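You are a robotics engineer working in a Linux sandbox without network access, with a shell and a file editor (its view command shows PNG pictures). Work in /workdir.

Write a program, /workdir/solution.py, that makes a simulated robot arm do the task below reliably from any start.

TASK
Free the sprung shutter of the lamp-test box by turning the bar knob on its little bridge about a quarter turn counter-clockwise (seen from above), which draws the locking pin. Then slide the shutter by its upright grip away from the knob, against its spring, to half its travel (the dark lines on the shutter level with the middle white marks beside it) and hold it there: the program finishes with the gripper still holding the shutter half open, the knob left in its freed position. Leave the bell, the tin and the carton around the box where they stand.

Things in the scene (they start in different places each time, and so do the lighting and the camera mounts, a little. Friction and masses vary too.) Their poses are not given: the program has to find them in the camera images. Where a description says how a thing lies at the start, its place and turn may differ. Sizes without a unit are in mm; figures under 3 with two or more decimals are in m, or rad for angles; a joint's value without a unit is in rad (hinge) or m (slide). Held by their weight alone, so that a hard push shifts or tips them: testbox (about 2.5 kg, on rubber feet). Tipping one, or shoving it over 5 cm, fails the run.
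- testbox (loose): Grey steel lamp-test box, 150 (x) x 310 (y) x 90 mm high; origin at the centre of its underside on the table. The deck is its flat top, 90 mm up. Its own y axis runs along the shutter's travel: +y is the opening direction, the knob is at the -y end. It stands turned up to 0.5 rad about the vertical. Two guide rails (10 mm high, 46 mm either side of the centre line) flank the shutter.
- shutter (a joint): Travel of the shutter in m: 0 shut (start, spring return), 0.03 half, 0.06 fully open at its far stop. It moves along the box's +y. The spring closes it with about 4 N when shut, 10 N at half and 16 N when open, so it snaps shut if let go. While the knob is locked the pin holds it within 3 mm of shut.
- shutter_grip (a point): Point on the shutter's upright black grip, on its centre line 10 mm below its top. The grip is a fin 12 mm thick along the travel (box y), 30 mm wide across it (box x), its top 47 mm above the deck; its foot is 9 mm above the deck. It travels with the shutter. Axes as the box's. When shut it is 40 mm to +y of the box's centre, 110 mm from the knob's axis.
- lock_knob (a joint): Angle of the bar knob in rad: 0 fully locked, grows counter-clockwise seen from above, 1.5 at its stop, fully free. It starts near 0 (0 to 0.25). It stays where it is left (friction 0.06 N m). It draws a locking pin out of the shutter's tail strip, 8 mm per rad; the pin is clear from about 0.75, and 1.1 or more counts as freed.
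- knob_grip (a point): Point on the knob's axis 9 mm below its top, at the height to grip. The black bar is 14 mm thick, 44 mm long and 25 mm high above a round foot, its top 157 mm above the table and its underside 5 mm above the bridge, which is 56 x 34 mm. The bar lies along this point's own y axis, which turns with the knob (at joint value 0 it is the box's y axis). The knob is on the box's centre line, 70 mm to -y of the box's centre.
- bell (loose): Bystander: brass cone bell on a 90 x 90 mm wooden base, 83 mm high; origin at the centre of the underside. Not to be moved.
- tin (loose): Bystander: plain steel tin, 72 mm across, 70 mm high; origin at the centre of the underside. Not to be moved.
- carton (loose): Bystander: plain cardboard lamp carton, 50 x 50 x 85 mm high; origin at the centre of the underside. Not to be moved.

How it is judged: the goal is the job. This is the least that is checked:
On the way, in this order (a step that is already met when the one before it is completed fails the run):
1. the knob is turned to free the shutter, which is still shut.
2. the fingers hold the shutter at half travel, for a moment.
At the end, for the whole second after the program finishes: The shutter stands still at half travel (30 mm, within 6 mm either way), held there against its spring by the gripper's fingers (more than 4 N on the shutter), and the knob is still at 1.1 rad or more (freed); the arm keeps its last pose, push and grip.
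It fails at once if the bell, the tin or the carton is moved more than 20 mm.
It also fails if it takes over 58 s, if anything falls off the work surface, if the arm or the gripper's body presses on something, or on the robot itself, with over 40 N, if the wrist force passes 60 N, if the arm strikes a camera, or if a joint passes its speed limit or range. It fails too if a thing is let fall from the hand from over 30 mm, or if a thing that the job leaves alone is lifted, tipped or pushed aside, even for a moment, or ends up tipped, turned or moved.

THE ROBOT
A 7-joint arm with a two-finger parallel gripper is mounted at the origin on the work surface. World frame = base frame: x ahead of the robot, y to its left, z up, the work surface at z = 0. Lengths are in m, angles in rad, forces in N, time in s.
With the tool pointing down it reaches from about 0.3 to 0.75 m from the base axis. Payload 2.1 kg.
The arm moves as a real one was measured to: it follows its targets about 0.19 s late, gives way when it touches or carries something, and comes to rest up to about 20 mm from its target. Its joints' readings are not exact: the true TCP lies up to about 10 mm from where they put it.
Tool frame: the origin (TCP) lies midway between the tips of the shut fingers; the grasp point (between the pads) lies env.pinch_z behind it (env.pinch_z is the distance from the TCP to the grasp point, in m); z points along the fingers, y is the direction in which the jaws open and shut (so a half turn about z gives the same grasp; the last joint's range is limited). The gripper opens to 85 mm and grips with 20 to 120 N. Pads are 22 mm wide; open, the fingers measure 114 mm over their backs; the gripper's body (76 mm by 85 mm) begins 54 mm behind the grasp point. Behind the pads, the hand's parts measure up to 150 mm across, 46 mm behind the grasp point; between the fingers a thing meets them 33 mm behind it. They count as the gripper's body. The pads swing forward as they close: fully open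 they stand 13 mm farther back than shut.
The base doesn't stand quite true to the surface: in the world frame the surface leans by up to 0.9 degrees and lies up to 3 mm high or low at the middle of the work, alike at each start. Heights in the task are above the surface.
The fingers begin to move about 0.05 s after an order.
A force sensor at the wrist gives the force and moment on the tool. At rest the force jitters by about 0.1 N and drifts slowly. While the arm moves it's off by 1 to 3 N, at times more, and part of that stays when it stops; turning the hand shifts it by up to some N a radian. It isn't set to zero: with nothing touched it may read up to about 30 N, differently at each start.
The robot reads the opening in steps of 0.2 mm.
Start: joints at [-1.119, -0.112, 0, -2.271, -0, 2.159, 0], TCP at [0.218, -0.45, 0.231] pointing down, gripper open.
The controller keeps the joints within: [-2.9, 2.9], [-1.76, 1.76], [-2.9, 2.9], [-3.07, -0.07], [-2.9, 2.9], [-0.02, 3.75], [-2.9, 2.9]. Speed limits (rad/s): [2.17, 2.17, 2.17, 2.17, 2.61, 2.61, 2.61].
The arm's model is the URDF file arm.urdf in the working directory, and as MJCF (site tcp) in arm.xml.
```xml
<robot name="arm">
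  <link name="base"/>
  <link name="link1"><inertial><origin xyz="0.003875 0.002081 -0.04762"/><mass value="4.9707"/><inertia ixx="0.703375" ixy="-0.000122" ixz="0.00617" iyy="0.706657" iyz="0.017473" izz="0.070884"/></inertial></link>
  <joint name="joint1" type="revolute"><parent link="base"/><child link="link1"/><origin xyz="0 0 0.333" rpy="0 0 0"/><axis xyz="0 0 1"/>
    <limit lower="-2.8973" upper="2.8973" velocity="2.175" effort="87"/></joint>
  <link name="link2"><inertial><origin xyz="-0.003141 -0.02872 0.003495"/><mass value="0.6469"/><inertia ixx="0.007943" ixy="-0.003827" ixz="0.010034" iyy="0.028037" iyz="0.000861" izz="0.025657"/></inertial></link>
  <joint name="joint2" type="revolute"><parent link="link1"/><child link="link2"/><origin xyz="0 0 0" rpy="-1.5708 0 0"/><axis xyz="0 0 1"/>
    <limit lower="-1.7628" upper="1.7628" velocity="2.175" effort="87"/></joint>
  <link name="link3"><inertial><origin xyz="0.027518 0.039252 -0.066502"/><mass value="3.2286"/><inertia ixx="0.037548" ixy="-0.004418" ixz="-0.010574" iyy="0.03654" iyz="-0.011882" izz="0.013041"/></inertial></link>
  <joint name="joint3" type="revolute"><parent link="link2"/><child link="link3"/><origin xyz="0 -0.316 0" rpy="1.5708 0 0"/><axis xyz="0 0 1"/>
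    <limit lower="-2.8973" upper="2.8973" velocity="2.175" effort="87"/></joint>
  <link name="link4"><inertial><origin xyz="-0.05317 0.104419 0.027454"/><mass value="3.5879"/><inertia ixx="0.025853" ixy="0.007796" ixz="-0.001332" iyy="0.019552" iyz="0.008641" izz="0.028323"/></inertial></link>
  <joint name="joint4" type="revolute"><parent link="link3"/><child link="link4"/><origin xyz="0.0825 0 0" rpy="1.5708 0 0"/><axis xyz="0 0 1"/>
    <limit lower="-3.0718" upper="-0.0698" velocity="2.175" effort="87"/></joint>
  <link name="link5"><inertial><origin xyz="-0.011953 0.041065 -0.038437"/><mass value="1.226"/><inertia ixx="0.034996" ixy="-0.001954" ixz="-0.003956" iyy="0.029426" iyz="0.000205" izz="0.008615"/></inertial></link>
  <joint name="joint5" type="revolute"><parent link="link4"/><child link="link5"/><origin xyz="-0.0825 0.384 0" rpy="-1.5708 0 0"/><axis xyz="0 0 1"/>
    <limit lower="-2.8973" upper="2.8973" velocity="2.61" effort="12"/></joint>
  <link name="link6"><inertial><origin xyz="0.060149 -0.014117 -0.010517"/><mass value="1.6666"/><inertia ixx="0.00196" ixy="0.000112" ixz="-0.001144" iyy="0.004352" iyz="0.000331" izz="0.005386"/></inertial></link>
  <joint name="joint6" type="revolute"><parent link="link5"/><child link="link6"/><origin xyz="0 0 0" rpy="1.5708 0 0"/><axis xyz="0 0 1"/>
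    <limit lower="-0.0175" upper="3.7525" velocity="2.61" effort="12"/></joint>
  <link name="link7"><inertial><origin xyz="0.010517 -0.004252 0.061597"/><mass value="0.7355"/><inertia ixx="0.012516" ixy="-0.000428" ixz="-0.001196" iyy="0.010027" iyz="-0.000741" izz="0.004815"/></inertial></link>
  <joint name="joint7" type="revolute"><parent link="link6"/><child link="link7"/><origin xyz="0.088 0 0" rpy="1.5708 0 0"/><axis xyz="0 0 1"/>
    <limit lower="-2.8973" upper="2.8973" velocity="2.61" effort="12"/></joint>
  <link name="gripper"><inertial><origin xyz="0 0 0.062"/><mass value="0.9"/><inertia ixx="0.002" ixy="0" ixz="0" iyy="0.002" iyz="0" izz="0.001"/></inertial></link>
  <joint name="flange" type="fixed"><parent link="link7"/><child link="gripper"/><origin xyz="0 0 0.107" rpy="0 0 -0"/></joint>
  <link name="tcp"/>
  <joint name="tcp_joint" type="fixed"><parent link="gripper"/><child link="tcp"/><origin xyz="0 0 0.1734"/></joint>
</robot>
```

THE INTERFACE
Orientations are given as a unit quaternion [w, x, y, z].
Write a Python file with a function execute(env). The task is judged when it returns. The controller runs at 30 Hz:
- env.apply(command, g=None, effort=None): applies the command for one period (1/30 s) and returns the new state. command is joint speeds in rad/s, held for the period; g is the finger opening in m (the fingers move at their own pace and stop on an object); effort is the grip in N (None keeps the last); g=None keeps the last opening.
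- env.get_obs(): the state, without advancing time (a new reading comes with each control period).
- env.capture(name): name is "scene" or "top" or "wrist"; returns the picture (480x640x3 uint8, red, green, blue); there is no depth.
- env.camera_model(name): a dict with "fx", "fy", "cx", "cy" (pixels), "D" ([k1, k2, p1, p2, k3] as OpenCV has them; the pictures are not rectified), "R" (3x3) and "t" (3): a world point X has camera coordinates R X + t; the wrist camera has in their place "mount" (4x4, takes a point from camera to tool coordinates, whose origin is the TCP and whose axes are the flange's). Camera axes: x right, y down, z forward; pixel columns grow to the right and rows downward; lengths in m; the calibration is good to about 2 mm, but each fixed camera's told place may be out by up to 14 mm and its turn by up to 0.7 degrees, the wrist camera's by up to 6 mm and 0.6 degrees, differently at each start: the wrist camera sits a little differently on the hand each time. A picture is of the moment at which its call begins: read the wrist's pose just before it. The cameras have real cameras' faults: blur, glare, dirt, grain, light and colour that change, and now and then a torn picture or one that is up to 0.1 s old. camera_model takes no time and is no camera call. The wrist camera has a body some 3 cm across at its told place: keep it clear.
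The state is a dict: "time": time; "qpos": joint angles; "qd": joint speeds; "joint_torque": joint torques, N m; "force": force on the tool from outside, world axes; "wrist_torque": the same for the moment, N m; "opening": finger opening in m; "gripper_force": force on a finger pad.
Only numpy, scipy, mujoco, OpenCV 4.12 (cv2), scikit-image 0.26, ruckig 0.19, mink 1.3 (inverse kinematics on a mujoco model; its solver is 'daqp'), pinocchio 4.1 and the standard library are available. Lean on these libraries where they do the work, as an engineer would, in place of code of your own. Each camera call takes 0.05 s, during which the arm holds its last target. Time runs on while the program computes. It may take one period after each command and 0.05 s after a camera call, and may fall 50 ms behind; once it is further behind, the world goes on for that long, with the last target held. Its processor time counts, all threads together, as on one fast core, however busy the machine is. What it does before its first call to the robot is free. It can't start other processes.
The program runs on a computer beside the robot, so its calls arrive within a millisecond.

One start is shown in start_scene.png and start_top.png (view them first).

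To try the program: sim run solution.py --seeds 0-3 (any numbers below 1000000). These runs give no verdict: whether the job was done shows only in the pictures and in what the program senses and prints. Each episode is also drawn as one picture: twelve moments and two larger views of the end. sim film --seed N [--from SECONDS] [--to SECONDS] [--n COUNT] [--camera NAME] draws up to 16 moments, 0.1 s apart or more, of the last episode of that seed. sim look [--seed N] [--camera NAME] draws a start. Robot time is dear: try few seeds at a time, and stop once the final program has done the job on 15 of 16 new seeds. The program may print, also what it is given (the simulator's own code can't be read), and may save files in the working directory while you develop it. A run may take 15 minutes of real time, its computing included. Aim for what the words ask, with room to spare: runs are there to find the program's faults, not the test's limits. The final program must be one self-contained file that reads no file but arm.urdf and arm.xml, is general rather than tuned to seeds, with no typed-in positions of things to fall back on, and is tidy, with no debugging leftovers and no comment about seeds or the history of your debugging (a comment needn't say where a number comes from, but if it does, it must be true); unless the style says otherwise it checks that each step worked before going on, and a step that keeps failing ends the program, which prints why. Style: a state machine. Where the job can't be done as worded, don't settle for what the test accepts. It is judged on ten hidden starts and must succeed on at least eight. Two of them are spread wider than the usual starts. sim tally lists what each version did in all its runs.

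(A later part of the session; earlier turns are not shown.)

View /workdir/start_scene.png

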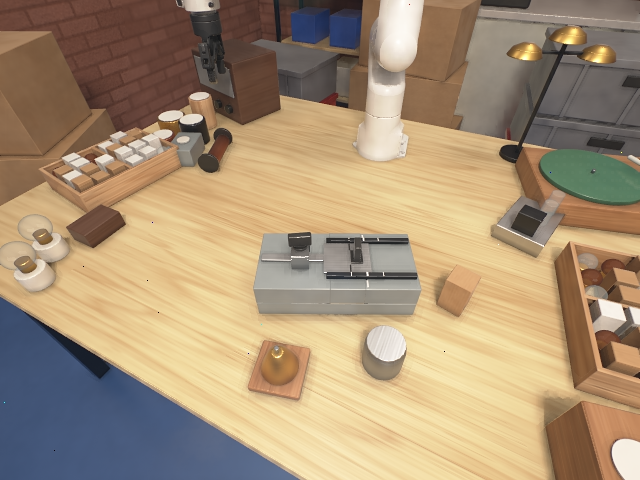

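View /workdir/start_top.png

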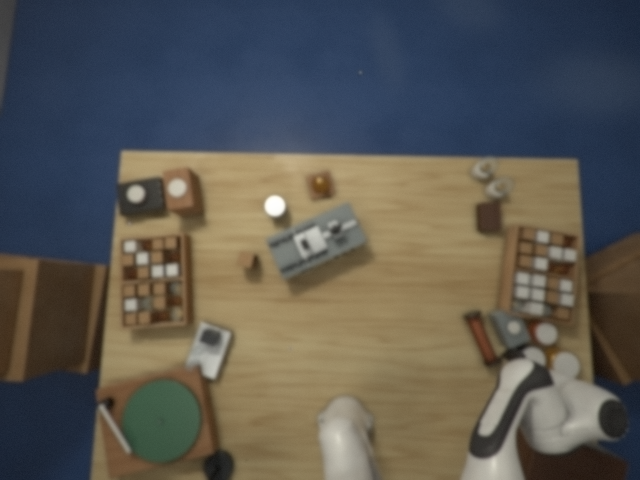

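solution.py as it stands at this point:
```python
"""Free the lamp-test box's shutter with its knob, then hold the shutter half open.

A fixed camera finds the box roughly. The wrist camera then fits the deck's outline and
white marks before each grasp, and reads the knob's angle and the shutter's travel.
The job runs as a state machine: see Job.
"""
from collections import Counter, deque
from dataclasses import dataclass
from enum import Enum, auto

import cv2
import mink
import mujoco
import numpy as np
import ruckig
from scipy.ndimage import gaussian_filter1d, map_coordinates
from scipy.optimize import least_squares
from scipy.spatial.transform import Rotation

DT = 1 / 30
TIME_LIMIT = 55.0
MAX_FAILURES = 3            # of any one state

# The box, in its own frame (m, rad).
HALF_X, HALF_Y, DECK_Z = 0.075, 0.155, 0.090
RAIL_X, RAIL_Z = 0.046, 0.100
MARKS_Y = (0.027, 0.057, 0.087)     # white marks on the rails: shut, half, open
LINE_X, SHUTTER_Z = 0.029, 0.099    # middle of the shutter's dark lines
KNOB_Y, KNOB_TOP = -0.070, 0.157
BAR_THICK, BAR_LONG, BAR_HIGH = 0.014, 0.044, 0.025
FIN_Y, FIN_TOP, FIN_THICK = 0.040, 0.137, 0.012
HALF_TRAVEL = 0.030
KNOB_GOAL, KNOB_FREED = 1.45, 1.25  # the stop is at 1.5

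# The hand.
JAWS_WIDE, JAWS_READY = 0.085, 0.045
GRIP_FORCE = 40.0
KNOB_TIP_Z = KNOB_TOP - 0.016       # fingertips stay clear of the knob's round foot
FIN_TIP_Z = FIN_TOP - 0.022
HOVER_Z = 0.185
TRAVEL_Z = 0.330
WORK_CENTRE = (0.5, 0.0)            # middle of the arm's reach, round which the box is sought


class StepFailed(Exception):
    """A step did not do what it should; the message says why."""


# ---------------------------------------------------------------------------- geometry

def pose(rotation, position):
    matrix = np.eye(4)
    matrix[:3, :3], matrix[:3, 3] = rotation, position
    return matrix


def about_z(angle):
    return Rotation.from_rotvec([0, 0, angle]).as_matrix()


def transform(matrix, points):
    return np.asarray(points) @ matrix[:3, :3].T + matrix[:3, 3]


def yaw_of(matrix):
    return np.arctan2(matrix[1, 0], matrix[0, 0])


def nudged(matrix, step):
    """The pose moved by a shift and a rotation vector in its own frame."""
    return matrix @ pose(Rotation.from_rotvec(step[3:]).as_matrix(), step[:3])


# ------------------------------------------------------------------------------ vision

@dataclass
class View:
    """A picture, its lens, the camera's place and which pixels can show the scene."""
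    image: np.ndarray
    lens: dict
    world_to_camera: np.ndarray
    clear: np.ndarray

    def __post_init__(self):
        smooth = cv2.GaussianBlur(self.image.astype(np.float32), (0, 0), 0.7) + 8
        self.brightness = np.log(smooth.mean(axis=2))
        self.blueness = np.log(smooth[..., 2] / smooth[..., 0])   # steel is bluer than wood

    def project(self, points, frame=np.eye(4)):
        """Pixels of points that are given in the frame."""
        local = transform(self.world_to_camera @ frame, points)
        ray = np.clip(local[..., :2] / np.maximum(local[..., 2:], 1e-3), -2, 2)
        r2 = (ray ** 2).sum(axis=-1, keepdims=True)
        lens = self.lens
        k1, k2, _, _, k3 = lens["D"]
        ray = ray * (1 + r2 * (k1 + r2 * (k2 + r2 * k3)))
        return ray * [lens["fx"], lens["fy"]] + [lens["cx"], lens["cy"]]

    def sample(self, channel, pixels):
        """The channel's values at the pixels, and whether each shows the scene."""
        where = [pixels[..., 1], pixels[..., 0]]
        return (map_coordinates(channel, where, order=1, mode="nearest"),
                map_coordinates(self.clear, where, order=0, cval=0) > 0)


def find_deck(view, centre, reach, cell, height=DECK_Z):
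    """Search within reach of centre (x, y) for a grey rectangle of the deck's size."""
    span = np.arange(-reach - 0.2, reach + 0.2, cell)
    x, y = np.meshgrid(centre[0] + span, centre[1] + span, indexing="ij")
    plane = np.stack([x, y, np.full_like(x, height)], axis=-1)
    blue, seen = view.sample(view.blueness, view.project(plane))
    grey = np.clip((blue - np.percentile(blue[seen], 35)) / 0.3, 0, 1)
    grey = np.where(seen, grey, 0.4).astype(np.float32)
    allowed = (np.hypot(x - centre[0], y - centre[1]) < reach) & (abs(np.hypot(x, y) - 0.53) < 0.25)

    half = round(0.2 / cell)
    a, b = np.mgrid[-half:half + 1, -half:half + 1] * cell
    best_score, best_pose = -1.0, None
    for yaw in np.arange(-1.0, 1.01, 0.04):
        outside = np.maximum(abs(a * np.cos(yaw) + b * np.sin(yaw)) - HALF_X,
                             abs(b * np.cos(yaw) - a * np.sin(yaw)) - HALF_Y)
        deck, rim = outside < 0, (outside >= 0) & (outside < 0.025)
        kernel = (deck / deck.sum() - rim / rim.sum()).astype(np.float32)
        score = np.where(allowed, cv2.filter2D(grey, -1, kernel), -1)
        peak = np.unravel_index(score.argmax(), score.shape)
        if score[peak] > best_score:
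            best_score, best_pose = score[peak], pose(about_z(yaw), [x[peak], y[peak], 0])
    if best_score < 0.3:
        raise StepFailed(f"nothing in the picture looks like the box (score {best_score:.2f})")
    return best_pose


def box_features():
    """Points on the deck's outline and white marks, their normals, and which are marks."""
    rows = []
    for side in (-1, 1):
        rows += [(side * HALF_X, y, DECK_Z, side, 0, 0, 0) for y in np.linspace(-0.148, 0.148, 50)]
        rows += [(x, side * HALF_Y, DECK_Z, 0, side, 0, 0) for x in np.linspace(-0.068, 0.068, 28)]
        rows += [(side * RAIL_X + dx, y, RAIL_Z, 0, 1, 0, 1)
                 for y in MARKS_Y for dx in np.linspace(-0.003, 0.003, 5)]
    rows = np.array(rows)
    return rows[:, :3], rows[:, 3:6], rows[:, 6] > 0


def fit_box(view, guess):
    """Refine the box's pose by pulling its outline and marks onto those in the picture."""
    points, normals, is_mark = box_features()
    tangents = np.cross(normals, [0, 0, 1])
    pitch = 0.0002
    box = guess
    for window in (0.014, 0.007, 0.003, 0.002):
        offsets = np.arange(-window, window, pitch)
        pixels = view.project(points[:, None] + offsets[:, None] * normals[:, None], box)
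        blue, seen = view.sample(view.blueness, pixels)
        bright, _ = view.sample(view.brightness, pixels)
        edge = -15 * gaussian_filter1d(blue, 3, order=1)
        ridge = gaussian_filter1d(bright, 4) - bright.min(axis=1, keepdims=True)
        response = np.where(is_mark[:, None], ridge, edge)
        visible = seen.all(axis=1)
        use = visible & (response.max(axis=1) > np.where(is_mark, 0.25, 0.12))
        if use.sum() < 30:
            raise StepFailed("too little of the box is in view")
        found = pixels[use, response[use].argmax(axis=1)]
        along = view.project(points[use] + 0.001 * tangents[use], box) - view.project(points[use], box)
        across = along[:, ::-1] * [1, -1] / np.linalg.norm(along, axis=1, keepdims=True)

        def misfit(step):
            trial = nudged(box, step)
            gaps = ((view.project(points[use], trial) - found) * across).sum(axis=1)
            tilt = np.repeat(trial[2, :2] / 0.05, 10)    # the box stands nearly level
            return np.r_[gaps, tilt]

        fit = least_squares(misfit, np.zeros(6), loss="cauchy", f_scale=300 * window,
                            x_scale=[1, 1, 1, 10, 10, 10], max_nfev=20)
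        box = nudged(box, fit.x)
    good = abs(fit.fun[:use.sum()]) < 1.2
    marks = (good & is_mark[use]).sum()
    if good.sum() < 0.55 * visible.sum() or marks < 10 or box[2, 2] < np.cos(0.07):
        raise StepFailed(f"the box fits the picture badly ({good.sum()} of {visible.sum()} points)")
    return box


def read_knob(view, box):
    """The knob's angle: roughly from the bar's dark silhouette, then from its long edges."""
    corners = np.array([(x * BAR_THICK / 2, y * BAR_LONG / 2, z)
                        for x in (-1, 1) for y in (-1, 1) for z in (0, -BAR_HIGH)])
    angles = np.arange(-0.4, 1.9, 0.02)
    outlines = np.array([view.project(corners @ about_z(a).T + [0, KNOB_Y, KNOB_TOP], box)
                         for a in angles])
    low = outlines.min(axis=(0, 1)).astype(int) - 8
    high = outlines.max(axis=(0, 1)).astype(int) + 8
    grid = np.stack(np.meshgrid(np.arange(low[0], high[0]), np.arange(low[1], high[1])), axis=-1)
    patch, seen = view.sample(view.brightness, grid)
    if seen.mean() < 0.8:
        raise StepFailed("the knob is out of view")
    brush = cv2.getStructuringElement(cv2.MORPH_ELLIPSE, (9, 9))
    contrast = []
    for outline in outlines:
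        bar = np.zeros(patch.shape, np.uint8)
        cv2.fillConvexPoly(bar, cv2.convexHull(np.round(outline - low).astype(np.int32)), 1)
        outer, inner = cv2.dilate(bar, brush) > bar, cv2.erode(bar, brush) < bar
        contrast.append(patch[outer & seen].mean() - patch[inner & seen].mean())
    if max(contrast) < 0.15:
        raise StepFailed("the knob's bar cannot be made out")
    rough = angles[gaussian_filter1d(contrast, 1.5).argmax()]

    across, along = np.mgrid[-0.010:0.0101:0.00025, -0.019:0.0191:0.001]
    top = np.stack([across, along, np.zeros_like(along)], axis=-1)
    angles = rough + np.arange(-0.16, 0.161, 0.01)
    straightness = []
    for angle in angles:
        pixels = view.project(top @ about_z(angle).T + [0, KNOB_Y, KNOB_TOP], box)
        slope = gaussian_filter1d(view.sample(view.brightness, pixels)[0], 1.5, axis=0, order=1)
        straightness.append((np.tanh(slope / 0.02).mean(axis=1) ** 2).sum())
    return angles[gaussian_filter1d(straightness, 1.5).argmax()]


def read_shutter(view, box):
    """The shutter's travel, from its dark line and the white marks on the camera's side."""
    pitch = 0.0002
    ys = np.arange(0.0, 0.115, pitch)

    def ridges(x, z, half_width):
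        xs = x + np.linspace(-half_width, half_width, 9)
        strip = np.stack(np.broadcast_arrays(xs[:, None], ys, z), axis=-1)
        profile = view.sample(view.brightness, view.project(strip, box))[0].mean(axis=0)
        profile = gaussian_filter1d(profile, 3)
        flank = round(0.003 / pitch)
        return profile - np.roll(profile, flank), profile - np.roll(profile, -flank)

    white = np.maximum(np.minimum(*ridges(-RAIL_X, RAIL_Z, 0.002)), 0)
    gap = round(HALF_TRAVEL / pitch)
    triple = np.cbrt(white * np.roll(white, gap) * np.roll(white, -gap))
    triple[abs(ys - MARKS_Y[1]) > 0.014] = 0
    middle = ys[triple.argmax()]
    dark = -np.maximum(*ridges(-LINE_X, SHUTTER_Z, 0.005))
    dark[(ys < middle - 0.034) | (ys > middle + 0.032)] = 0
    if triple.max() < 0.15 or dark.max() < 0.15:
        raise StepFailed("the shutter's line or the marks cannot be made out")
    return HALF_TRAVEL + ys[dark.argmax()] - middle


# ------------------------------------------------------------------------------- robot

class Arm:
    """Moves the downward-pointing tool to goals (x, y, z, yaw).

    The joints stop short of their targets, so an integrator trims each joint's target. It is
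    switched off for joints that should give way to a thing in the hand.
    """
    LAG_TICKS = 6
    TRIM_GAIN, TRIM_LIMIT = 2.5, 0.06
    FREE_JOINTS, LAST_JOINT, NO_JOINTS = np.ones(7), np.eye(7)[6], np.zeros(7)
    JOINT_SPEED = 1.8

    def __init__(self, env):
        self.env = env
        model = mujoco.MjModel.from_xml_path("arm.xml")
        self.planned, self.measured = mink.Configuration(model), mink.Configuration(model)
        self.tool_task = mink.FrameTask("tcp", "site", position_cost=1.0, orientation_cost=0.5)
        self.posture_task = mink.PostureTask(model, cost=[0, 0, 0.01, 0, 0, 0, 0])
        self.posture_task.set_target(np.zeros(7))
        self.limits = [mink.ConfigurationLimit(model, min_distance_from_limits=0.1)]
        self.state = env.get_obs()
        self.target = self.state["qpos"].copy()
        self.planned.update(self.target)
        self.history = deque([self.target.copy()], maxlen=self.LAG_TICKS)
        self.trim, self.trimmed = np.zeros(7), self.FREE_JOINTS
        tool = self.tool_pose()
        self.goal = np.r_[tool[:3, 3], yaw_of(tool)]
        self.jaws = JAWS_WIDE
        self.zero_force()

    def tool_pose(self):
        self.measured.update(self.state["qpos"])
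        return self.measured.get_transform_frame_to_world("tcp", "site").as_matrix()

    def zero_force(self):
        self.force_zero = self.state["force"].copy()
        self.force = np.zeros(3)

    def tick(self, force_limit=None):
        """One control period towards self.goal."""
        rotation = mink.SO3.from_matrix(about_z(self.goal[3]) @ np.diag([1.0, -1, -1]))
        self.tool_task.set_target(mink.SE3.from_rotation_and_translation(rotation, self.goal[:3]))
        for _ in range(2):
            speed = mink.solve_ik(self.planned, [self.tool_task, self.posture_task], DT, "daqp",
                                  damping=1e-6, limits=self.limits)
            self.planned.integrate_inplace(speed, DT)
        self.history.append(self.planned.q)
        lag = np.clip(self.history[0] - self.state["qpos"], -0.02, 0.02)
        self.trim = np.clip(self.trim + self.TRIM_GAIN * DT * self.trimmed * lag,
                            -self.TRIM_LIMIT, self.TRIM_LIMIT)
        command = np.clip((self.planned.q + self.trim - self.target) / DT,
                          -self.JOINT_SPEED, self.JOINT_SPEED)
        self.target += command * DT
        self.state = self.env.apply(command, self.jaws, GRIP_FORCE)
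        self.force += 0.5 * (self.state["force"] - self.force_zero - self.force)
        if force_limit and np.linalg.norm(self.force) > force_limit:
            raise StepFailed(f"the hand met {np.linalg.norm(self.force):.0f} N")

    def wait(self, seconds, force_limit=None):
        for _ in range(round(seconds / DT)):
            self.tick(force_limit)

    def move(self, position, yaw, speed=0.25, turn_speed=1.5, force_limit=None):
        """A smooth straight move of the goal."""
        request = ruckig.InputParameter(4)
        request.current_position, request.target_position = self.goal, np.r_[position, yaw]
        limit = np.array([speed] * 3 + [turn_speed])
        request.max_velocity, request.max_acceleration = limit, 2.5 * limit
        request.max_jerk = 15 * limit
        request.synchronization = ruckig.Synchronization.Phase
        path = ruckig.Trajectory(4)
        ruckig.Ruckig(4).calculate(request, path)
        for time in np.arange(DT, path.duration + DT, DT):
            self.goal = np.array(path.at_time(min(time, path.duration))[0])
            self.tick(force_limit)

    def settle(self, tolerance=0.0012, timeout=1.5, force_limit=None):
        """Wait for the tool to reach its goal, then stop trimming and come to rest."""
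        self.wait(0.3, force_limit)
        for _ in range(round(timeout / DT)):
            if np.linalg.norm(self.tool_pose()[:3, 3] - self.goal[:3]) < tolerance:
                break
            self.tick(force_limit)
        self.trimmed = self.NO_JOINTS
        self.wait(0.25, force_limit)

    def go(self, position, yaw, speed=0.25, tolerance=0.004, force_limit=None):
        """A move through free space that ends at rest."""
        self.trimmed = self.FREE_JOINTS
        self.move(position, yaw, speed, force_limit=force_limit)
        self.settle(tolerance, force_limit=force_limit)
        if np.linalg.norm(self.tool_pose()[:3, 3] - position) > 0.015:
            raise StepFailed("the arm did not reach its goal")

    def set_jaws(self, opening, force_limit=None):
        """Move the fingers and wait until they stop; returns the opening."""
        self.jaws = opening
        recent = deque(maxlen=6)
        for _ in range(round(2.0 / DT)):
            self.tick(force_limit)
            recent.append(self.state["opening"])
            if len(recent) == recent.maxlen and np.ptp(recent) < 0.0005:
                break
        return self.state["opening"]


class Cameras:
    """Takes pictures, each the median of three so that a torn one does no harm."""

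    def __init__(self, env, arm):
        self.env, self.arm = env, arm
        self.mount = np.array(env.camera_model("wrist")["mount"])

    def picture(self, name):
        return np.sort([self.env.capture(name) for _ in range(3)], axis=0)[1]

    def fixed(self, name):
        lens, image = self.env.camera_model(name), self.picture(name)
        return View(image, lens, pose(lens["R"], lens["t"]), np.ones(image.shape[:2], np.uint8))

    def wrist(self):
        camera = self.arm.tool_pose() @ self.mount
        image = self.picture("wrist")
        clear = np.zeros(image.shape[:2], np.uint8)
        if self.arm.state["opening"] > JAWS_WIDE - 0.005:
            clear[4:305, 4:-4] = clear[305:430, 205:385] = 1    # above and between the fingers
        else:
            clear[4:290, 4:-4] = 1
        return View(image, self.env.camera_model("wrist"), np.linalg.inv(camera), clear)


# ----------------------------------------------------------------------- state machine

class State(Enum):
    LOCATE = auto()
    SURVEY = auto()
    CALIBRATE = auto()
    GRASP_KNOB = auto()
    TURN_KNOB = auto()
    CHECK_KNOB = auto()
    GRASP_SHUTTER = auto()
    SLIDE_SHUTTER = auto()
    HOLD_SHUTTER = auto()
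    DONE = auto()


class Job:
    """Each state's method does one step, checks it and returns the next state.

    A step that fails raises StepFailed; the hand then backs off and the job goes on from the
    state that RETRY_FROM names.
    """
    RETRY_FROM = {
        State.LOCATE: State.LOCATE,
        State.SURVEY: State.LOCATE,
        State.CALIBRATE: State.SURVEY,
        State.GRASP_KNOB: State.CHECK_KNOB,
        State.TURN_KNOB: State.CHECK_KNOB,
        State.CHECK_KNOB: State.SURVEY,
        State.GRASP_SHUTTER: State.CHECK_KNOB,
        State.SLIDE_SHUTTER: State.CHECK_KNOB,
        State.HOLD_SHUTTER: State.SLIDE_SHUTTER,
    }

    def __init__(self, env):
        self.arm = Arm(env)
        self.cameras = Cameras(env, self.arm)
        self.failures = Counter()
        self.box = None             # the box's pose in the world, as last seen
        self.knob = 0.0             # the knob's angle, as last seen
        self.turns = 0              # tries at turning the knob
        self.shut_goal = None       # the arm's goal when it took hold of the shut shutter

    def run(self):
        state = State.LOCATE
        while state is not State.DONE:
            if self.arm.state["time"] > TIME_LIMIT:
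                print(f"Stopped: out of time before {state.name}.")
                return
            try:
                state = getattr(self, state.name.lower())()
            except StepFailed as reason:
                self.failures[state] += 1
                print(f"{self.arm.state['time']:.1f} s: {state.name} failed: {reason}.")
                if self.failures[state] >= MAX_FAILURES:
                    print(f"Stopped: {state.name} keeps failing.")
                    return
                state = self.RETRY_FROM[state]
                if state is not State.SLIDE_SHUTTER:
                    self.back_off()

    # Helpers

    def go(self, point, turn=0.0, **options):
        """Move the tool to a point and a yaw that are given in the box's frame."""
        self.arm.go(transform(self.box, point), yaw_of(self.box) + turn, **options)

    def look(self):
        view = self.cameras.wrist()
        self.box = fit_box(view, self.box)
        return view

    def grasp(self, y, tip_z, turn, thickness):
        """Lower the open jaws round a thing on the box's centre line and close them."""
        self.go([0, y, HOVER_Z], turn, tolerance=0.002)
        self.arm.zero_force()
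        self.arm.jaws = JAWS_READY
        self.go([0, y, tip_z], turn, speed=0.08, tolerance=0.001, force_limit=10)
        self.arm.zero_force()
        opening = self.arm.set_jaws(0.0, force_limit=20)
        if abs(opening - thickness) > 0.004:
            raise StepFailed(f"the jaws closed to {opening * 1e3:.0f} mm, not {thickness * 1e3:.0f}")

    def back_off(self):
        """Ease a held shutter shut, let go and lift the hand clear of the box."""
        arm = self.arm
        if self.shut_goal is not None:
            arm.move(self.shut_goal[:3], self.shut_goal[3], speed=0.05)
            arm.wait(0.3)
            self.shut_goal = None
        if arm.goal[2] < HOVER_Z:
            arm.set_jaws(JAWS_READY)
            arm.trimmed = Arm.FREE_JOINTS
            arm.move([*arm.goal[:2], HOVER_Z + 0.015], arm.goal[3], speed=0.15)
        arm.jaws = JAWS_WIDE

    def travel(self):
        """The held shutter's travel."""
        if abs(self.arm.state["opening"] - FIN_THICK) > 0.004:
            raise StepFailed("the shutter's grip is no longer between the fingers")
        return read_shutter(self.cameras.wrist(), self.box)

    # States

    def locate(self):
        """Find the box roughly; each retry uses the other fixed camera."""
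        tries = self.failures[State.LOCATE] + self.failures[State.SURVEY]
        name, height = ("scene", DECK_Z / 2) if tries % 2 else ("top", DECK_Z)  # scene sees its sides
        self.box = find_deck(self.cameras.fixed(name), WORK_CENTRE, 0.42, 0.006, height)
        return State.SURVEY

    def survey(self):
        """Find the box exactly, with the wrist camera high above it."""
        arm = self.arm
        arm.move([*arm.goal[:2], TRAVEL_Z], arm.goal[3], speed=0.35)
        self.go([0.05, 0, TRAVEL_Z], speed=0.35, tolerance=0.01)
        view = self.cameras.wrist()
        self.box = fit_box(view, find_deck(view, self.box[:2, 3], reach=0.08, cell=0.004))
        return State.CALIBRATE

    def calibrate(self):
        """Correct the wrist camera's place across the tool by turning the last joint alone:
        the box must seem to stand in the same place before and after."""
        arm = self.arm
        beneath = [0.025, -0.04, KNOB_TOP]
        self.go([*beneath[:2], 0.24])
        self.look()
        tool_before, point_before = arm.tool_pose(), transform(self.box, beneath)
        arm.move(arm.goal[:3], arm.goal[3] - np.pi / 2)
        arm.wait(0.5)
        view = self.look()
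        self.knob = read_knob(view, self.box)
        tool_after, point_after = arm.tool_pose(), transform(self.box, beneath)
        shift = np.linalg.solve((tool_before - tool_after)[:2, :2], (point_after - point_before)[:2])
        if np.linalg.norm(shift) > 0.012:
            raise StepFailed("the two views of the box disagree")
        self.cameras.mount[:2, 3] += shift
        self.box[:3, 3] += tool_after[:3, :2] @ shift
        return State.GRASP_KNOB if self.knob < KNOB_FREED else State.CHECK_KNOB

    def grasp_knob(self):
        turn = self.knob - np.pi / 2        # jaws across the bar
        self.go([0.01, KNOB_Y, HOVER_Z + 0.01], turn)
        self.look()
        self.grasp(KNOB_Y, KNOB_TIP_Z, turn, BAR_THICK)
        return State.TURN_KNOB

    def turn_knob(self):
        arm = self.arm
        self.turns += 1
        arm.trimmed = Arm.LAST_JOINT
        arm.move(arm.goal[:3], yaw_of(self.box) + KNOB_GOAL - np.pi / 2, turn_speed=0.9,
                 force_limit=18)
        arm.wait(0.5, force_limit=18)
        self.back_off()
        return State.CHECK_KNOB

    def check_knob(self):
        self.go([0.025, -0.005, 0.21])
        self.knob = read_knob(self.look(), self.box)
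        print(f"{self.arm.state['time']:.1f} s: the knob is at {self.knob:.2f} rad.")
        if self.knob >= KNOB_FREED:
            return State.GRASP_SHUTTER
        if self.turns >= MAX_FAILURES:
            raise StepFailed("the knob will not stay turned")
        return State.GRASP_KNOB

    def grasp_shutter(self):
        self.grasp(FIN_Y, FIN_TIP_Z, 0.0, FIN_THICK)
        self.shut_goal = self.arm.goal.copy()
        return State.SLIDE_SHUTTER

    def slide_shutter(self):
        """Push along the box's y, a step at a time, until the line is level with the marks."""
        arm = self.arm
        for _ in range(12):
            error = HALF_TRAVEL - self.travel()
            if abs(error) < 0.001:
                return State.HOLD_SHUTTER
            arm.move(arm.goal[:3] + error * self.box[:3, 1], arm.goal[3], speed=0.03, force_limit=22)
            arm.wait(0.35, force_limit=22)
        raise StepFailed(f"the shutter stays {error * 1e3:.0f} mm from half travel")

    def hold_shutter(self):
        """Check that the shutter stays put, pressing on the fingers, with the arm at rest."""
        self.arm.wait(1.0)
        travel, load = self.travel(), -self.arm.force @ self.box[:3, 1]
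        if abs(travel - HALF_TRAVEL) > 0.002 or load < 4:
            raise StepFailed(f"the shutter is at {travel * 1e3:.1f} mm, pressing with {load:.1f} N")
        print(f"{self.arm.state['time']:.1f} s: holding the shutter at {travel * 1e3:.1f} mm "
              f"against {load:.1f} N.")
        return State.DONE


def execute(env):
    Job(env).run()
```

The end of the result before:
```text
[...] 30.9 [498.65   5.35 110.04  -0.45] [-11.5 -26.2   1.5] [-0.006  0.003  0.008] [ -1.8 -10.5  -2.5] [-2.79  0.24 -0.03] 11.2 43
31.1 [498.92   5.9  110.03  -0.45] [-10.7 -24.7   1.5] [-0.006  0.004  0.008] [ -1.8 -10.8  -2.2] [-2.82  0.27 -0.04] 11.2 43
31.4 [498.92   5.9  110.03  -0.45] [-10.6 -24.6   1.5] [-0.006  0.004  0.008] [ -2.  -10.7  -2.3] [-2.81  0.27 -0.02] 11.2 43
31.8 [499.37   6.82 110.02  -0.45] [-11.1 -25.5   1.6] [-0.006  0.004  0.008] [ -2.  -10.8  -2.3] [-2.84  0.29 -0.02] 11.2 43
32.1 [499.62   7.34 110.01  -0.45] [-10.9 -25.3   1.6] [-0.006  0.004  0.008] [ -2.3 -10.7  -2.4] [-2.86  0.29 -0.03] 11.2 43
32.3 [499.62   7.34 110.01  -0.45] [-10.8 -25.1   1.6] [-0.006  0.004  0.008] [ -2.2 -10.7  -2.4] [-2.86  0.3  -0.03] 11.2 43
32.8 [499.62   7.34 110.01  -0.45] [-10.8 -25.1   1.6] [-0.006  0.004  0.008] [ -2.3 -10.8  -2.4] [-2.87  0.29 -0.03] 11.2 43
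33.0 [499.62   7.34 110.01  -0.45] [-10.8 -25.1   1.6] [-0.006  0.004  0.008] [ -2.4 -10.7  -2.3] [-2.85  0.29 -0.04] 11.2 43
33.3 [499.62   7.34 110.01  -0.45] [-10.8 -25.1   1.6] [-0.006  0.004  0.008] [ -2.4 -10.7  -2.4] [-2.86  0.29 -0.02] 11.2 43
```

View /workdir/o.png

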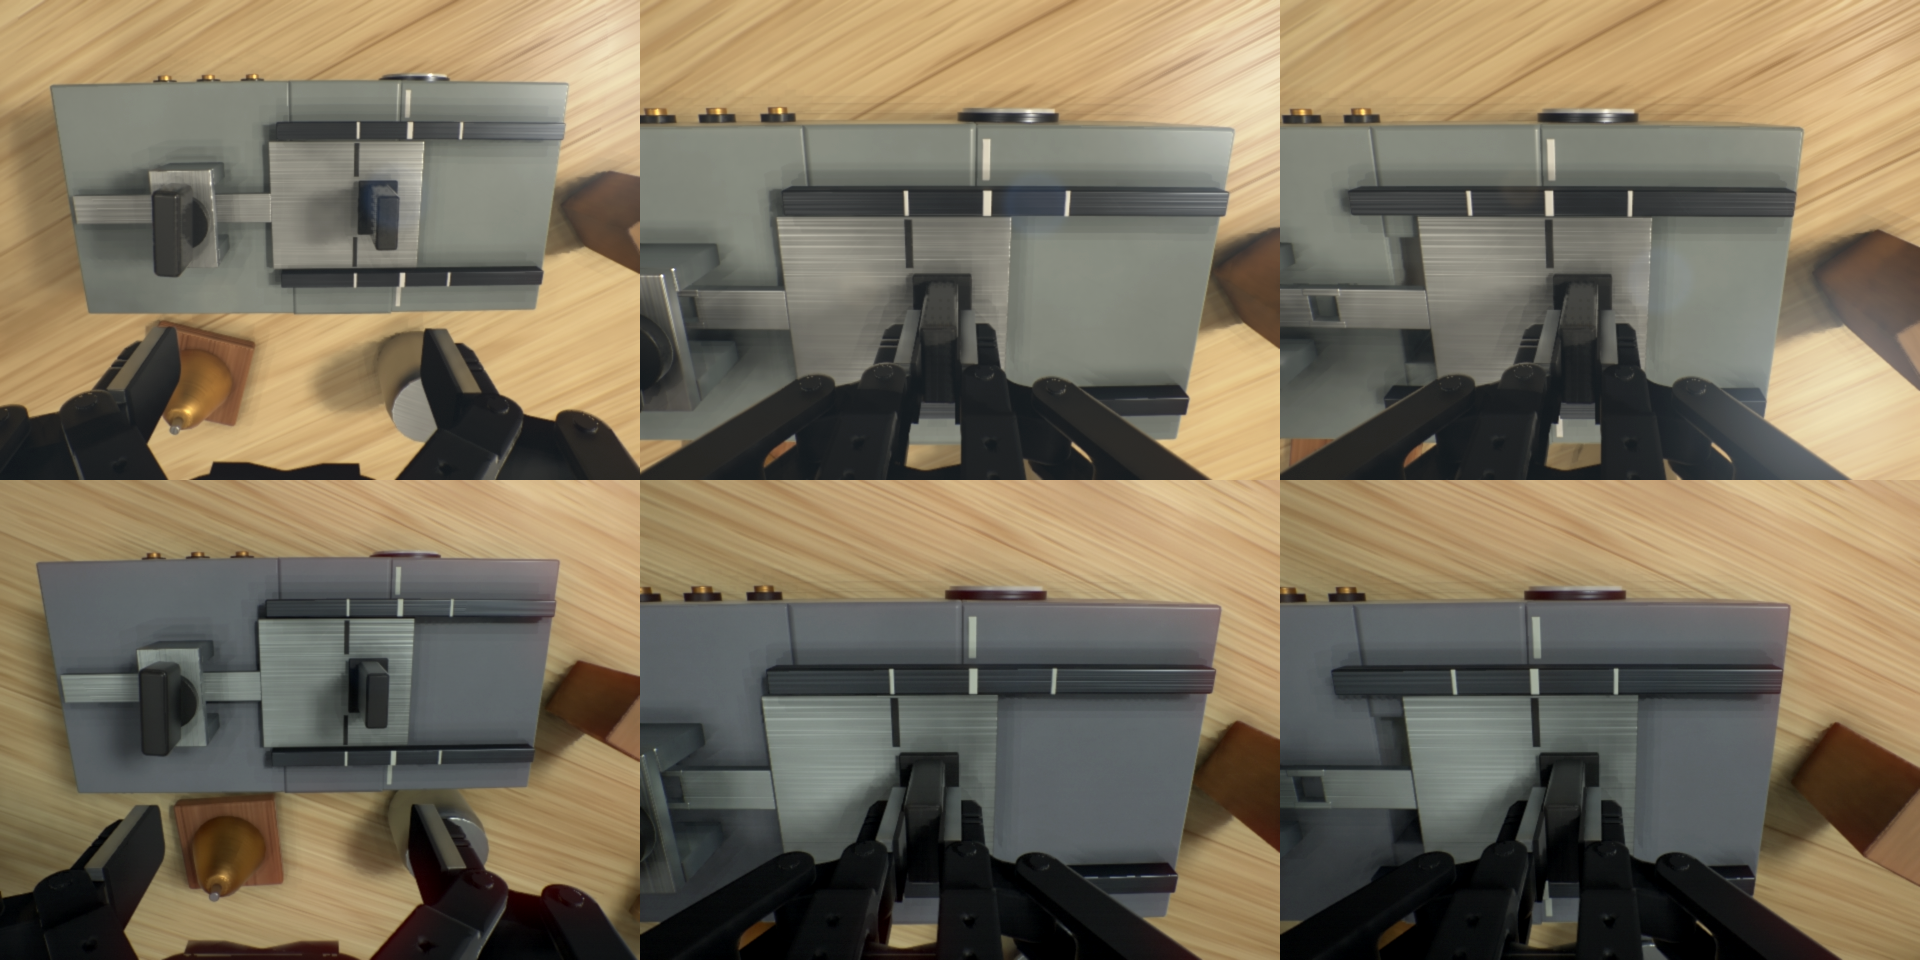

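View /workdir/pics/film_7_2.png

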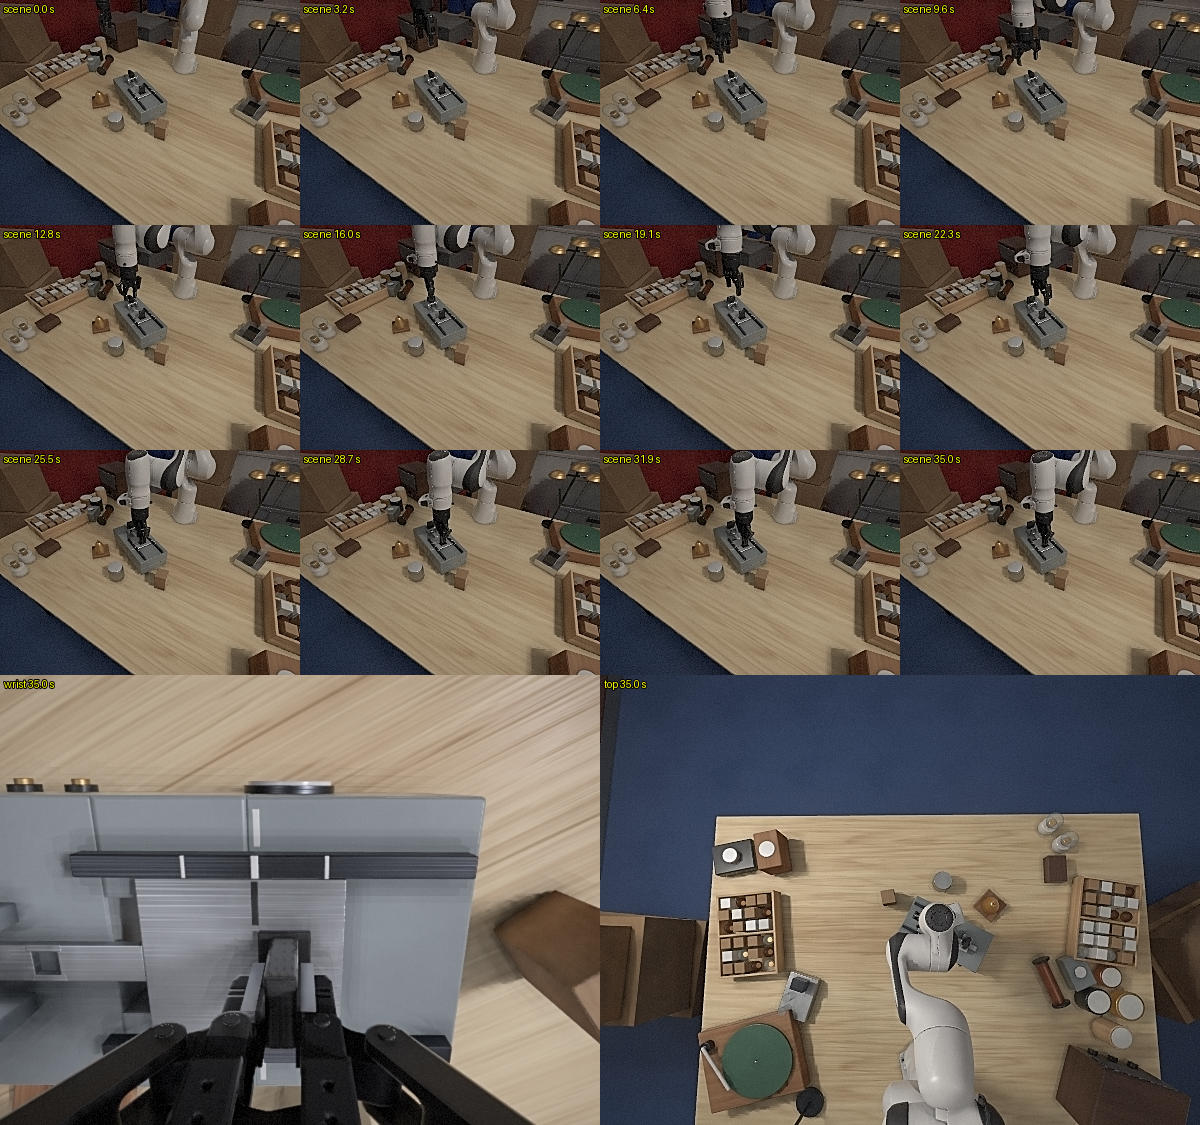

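```bash
cd /workdir; python3 - <<'E'
s=open('solution.py').read()
def rep(a,b):
    global s
    assert a in s,a
    s=s.replace(a,b)
rep("LAG_TICKS = 6","LAG_TICKS = 8")
rep("cell, height=DECK_Z):","cell):"); rep("np.full_like(x, height)","np.full_like(x, DECK_Z)")
a=s.index('        """Find the box roughly; each'); b=s.index("        return State.SURVEY")
s=s[:a]+'''        """Find the box roughly with the top camera or, if that has failed, the wrist camera."""
        if (self.failures[State.LOCATE] + self.failures[State.SURVEY]) % 2:
            self.rise()
            self.arm.go([*WORK_CENTRE, LOOKOUT_Z], 0.0, speed=0.35, tolerance=0.01)
            view = self.cameras.wrist()
        else:
            view = self.cameras.top()
        self.box = find_deck(view, WORK_CENTRE, reach=0.42, cell=0.006)
'''+s[b:]
rep('''        arm = self.arm
        arm.move([*arm.goal[:2], TRAVEL_Z], arm.goal[3], speed=0.35)
''','''        self.rise()
''')
rep('''    def look(self):''','''    def rise(self):
        arm = self.arm
        arm.move([*arm.goal[:2], max(arm.goal[2], TRAVEL_Z)], arm.goal[3], speed=0.35)

    def look(self):''')
rep('''    def fixed(self, name):
        lens, image = self.env.camera_model(name), self.picture(name)''','''    def top(self):
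        lens, image = self.env.camera_model("top"), self.picture("top")''')
rep("TRAVEL_Z = 0.330\n","TRAVEL_Z = 0.330\nLOOKOUT_Z = 0.480\n")
rep("A fixed camera finds","The top camera finds")
rep('''        """The held shutter's travel."""''','''        """The held shutter's travel: as seen, or else as far as the hand has carried it."""''')
rep('''        return read_shutter(self.cameras.wrist(), self.box)
''','''        try:
            return read_shutter(self.cameras.wrist(), self.box)
        except StepFailed as reason:
            print(f"Going by the joint readings: {reason}.")
            return (self.arm.tool_pose()[:3, 3] - self.shut_place) @ self.box[:3, 1]
''')
rep('''        self.shut_goal = self.arm.goal.copy()
''','''        self.shut_goal, self.shut_place = self.arm.goal.copy(), self.arm.tool_pose()[:3, 3]
''')
rep('''of the shut shutter
''','''of the shut shutter
        self.shut_place = None      # and where the tool then was
''')
rep("force_limit=22","force_limit=20")
open('solution.py','w').write(s)
E
rm data/run*; cat solution.py dbg_tail.py > dbg.py; sim run dbg.py --seeds 3-6 | grep -v "find_deck\|locate"
```

```text
seed 3: ran (33.8 s, 0.4 s of it while the program computed)
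  peaks (forces smoothed over 0.04 s; joint_speed as a share of its limit): {'wrist_N': 11.67, 'joint_speed': 0.57}
  printed:
        fit_box (array([ 473.7, -199.3,   89.4]), array([-0.033,  0.01 ,  0.263]))
    survey t=3.2 err [ 0.4 -6.  -0.9] F [-0.5 -0.1 -0.4] max 3.4 open 85.0 
        fit_box (array([ 471.3, -195.5,   89.3]), array([-0.034,  0.007,  0.269]))
        fit_box (array([ 471. , -197. ,   90.3]), array([-0.02 ,  0.006,  0.269]))
        read_knob 0.03
    calibrate t=7.3 err [ 2.7 -2.1 -0.1] F [-0.2 -0.3 -0.4] max 2.0 open 85.0 [-78.1  -7.6]
        fit_box (array([ 468.6, -193.5,   90. ]), array([-0.018,  0.011,  0.271]))
    grasp_knob t=13.8 err [ 0.7 -0.2  0.4] F [-1.1  1.3  1.7] max 2.4 open 12.8 
    turn_knob t=17.9 err [ 2.4 -1.2 -1.1] F [-0.4  0.5  0.4] max 3.7 open 44.9 
        fit_box (array([ 471.9, -194.6,   90.5]), array([-0.03 ,  0.002,  0.27 ]))
        read_knob 1.47
    19.4 s: the knob is at 1.47 rad.
    check_knob t=19.4 err [-2.7  2.5  0.7] F [-0.2 -0.2  0.2] max 1.7 open 85.0 
    grasp_shutter t=25.2 err [-0.5  4.3 -0.2] F [-0.9  4.5  3.7] max 12.0 open 11.2 
        read_shutter -0.0002
        read_shutter 0.0084
        read_shutter 0.0246
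        read_shutter 0.0286
        read_shutter 0.0294
    slide_shutter t=31.1 err [  8.6 -22.9   1.5] F [ -0.4 -10.5   2. ] max 10.8 open 11.2 
        read_shutter 0.0294
    32.3 s: holding the shutter at 29.4 mm against 10.5 N.
    hold_shutter t=32.3 err [  8.6 -22.9   1.5] F [ -0.4 -10.5   2. ] max 10.8 open 11.2 
seed 4: ran (33.24 s, 0.34 s of it while the program computed)
  peaks (forces smoothed over 0.04 s; joint_speed as a share of its limit): {'wrist_N': 10.51, 'joint_speed': 0.59}
  printed:
        fit_box (array([661.6,  13.6,  80.7]), array([-0.033, -0.007,  0.028]))
    survey t=3.9 err [ 0.3 -4.8 -1.9] F [0.6 0.2 0.2] max 4.0 open 85.0 
        fit_box (array([657.3,  17.1,  80.7]), array([-0.032, -0.006,  0.034]))
        fit_box (array([657.2,  15.9,  81.1]), array([-0.024, -0.013,  0.034]))
        read_knob 0.16
    calibrate t=8.7 err [-0.6 -1.   0.4] F [0.2 0.5 0. ] max 2.7 open 85.0 [-77.8  -7.8]
        fit_box (array([654.5,  19.3,  80.8]), array([-0.023, -0.008,  0.038]))
    grasp_knob t=13.9 err [-0.  -0.2  0.6] F [-3.6  0.4  1.9] max 4.1 open 13.1 
    turn_knob t=17.9 err [ 2.3 -0.4 -0.7] F [0.4 0.  0.4] max 4.1 open 44.9 
        fit_box (array([657.3,  18. ,  81.6]), array([-0.03 , -0.012,  0.036]))
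        read_knob 1.47
    19.5 s: the knob is at 1.47 rad.
    check_knob t=19.5 err [ 0.8 -0.2 -1.2] F [ 0.4 -0.6 -0.1] max 2.7 open 85.0 
    grasp_shutter t=24.4 err [ 0.   3.6 -0.4] F [-0.8  2.8  1.3] max 5.3 open 11.4 
        read_shutter -0.0002
        read_shutter 0.0074
        read_shutter 0.0228
        read_shutter 0.0278
        read_shutter 0.0292
    slide_shutter t=30.6 err [  2.5 -29.    1.5] F [ 2.2 -9.9 -0.2] max 10.3 open 11.4 
        read_shutter 0.0292
    31.8 s: holding the shutter at 29.2 mm against 9.9 N.
    hold_shutter t=31.8 err [  2.4 -29.    1.5] F [ 2.2 -9.9 -0.3] max 10.3 open 11.4 
seed 5: ran (34.23 s, 0.33 s of it while the program computed)
  peaks (forces smoothed over 0.04 s; joint_speed as a share of its limit): {'wrist_N': 10.44, 'joint_speed': 0.57}
  printed:
        fit_box (array([484.3,  75.2,  82.6]), array([-0.021, -0.013, -0.325]))
    survey t=3.7 err [ 0.3 -4.5 -2.5] F [ 0.1 -0.4 -0.2] max 2.9 open 85.0 
        fit_box (array([481.1,  79.4,  83.9]), array([-0.019, -0.01 , -0.32 ]))
        fit_box (array([486.7,  78.2,  84.1]), array([-0.012, -0.02 , -0.321]))
        read_knob 0.02
    calibrate t=8.2 err [-0.7 -1.6  0.9] F [ 0.5  0.1 -0. ] max 2.3 open 85.0 [-74.   -5.9]
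        fit_box (array([481.8,  78.5,  84.6]), array([-0.008, -0.019, -0.318]))
    grasp_knob t=13.7 err [-0.8  0.3 -0.1] F [-2.2 -0.3  1. ] max 11.4 open 13.1 
    turn_knob t=17.8 err [ 2.4  0.2 -1.9] F [-0.9  0.  -0.2] max 2.6 open 44.9 
        fit_box (array([483.6,  76.8,  84.1]), array([-0.017, -0.012, -0.319]))
        read_knob 1.45
    19.2 s: the knob is at 1.45 rad.
    check_knob t=19.2 err [ 1.6  0.8 -0.1] F [-0.8 -0.2  0.2] max 2.4 open 85.0 
    grasp_shutter t=25.6 err [ 1.7  1.5 -0.3] F [-0.2  2.7 -0.4] max 7.9 open 11.2 
        read_shutter -0.0002
        read_shutter 0.0076
        read_shutter 0.0242
        read_shutter 0.0286
        read_shutter 0.0294
    slide_shutter t=31.6 err [ -6.8 -27.4   0.7] F [  0.8 -10.    0.1] max 10.1 open 11.2 
        read_shutter 0.0294
    32.8 s: holding the shutter at 29.4 mm against 10.0 N.
    hold_shutter t=32.8 err [ -6.8 -27.4   0.7] F [  0.7 -10.    0.2] max 10.2 open 11.2 
seed 6: ran (32.93 s, 0.37 s of it while the program computed)
  peaks (forces smoothed over 0.04 s; joint_speed as a share of its limit): {'wrist_N': 10.31, 'joint_speed': 0.57}
  printed:
        fit_box (array([538. ,   1.4,  90. ]), array([-0.025, -0.014, -0.351]))
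    survey t=3.5 err [-0.5 -5.1 -2.2] F [-0.4 -0.5 -0.1] max 3.6 open 85.0 
        fit_box (array([535. ,   6. ,  90.5]), array([-0.025, -0.012, -0.346]))
        fit_box (array([534.4,   2.3,  90.9]), array([-0.019, -0.013, -0.346]))
        read_knob 0.25
    calibrate t=8.1 err [-0.8 -1.4  0.7] F [ 0.2 -0.2  0.1] max 2.3 open 85.0 [-78.4  -6. ]
        fit_box (array([531. ,   7.6,  91. ]), array([-0.018, -0.01 , -0.342]))
    grasp_knob t=13.6 err [-0.5 -0.  -0. ] F [-3.1 -0.5  1.7] max 9.3 open 12.8 
    turn_knob t=17.4 err [ 3.4 -0.3 -2.6] F [-1.6  0.6  0.6] max 3.6 open 44.9 
        fit_box (array([533.8,   5.4,  91.2]), array([-0.023, -0.017, -0.344]))
        read_knob 1.47
    18.8 s: the knob is at 1.47 rad.
    check_knob t=18.8 err [ 1.1  1.1 -1. ] F [-1.   0.   0.4] max 1.9 open 85.0 
    grasp_shutter t=24.3 err [ 1.5  2.7 -0.6] F [-0.4  3.1 -0.7] max 5.7 open 11.1 
        read_shutter -0.0002
        read_shutter 0.0082
        read_shutter 0.0234
        read_shutter 0.028
        read_shutter 0.0292
    slide_shutter t=30.3 err [ -7.9 -27.    0.8] F [  0.2 -10.2   0.2] max 10.5 open 11.1 
        read_shutter 0.0292
    31.5 s: holding the shutter at 29.2 mm against 10.1 N.
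    hold_shutter t=31.5 err [ -7.9 -27.    0.8] F [  0.2 -10.1   0.2] max 10.3 open 11.1 
seed 3 drawn, picture: /workdir/pics/film_11_3.png
seed 4 drawn, picture: /workdir/pics/film_11_4.png
seed 5 drawn, picture: /workdir/pics/film_11_5.png
seed 6 drawn, picture: /workdir/pics/film_11_6.png
4 run
```

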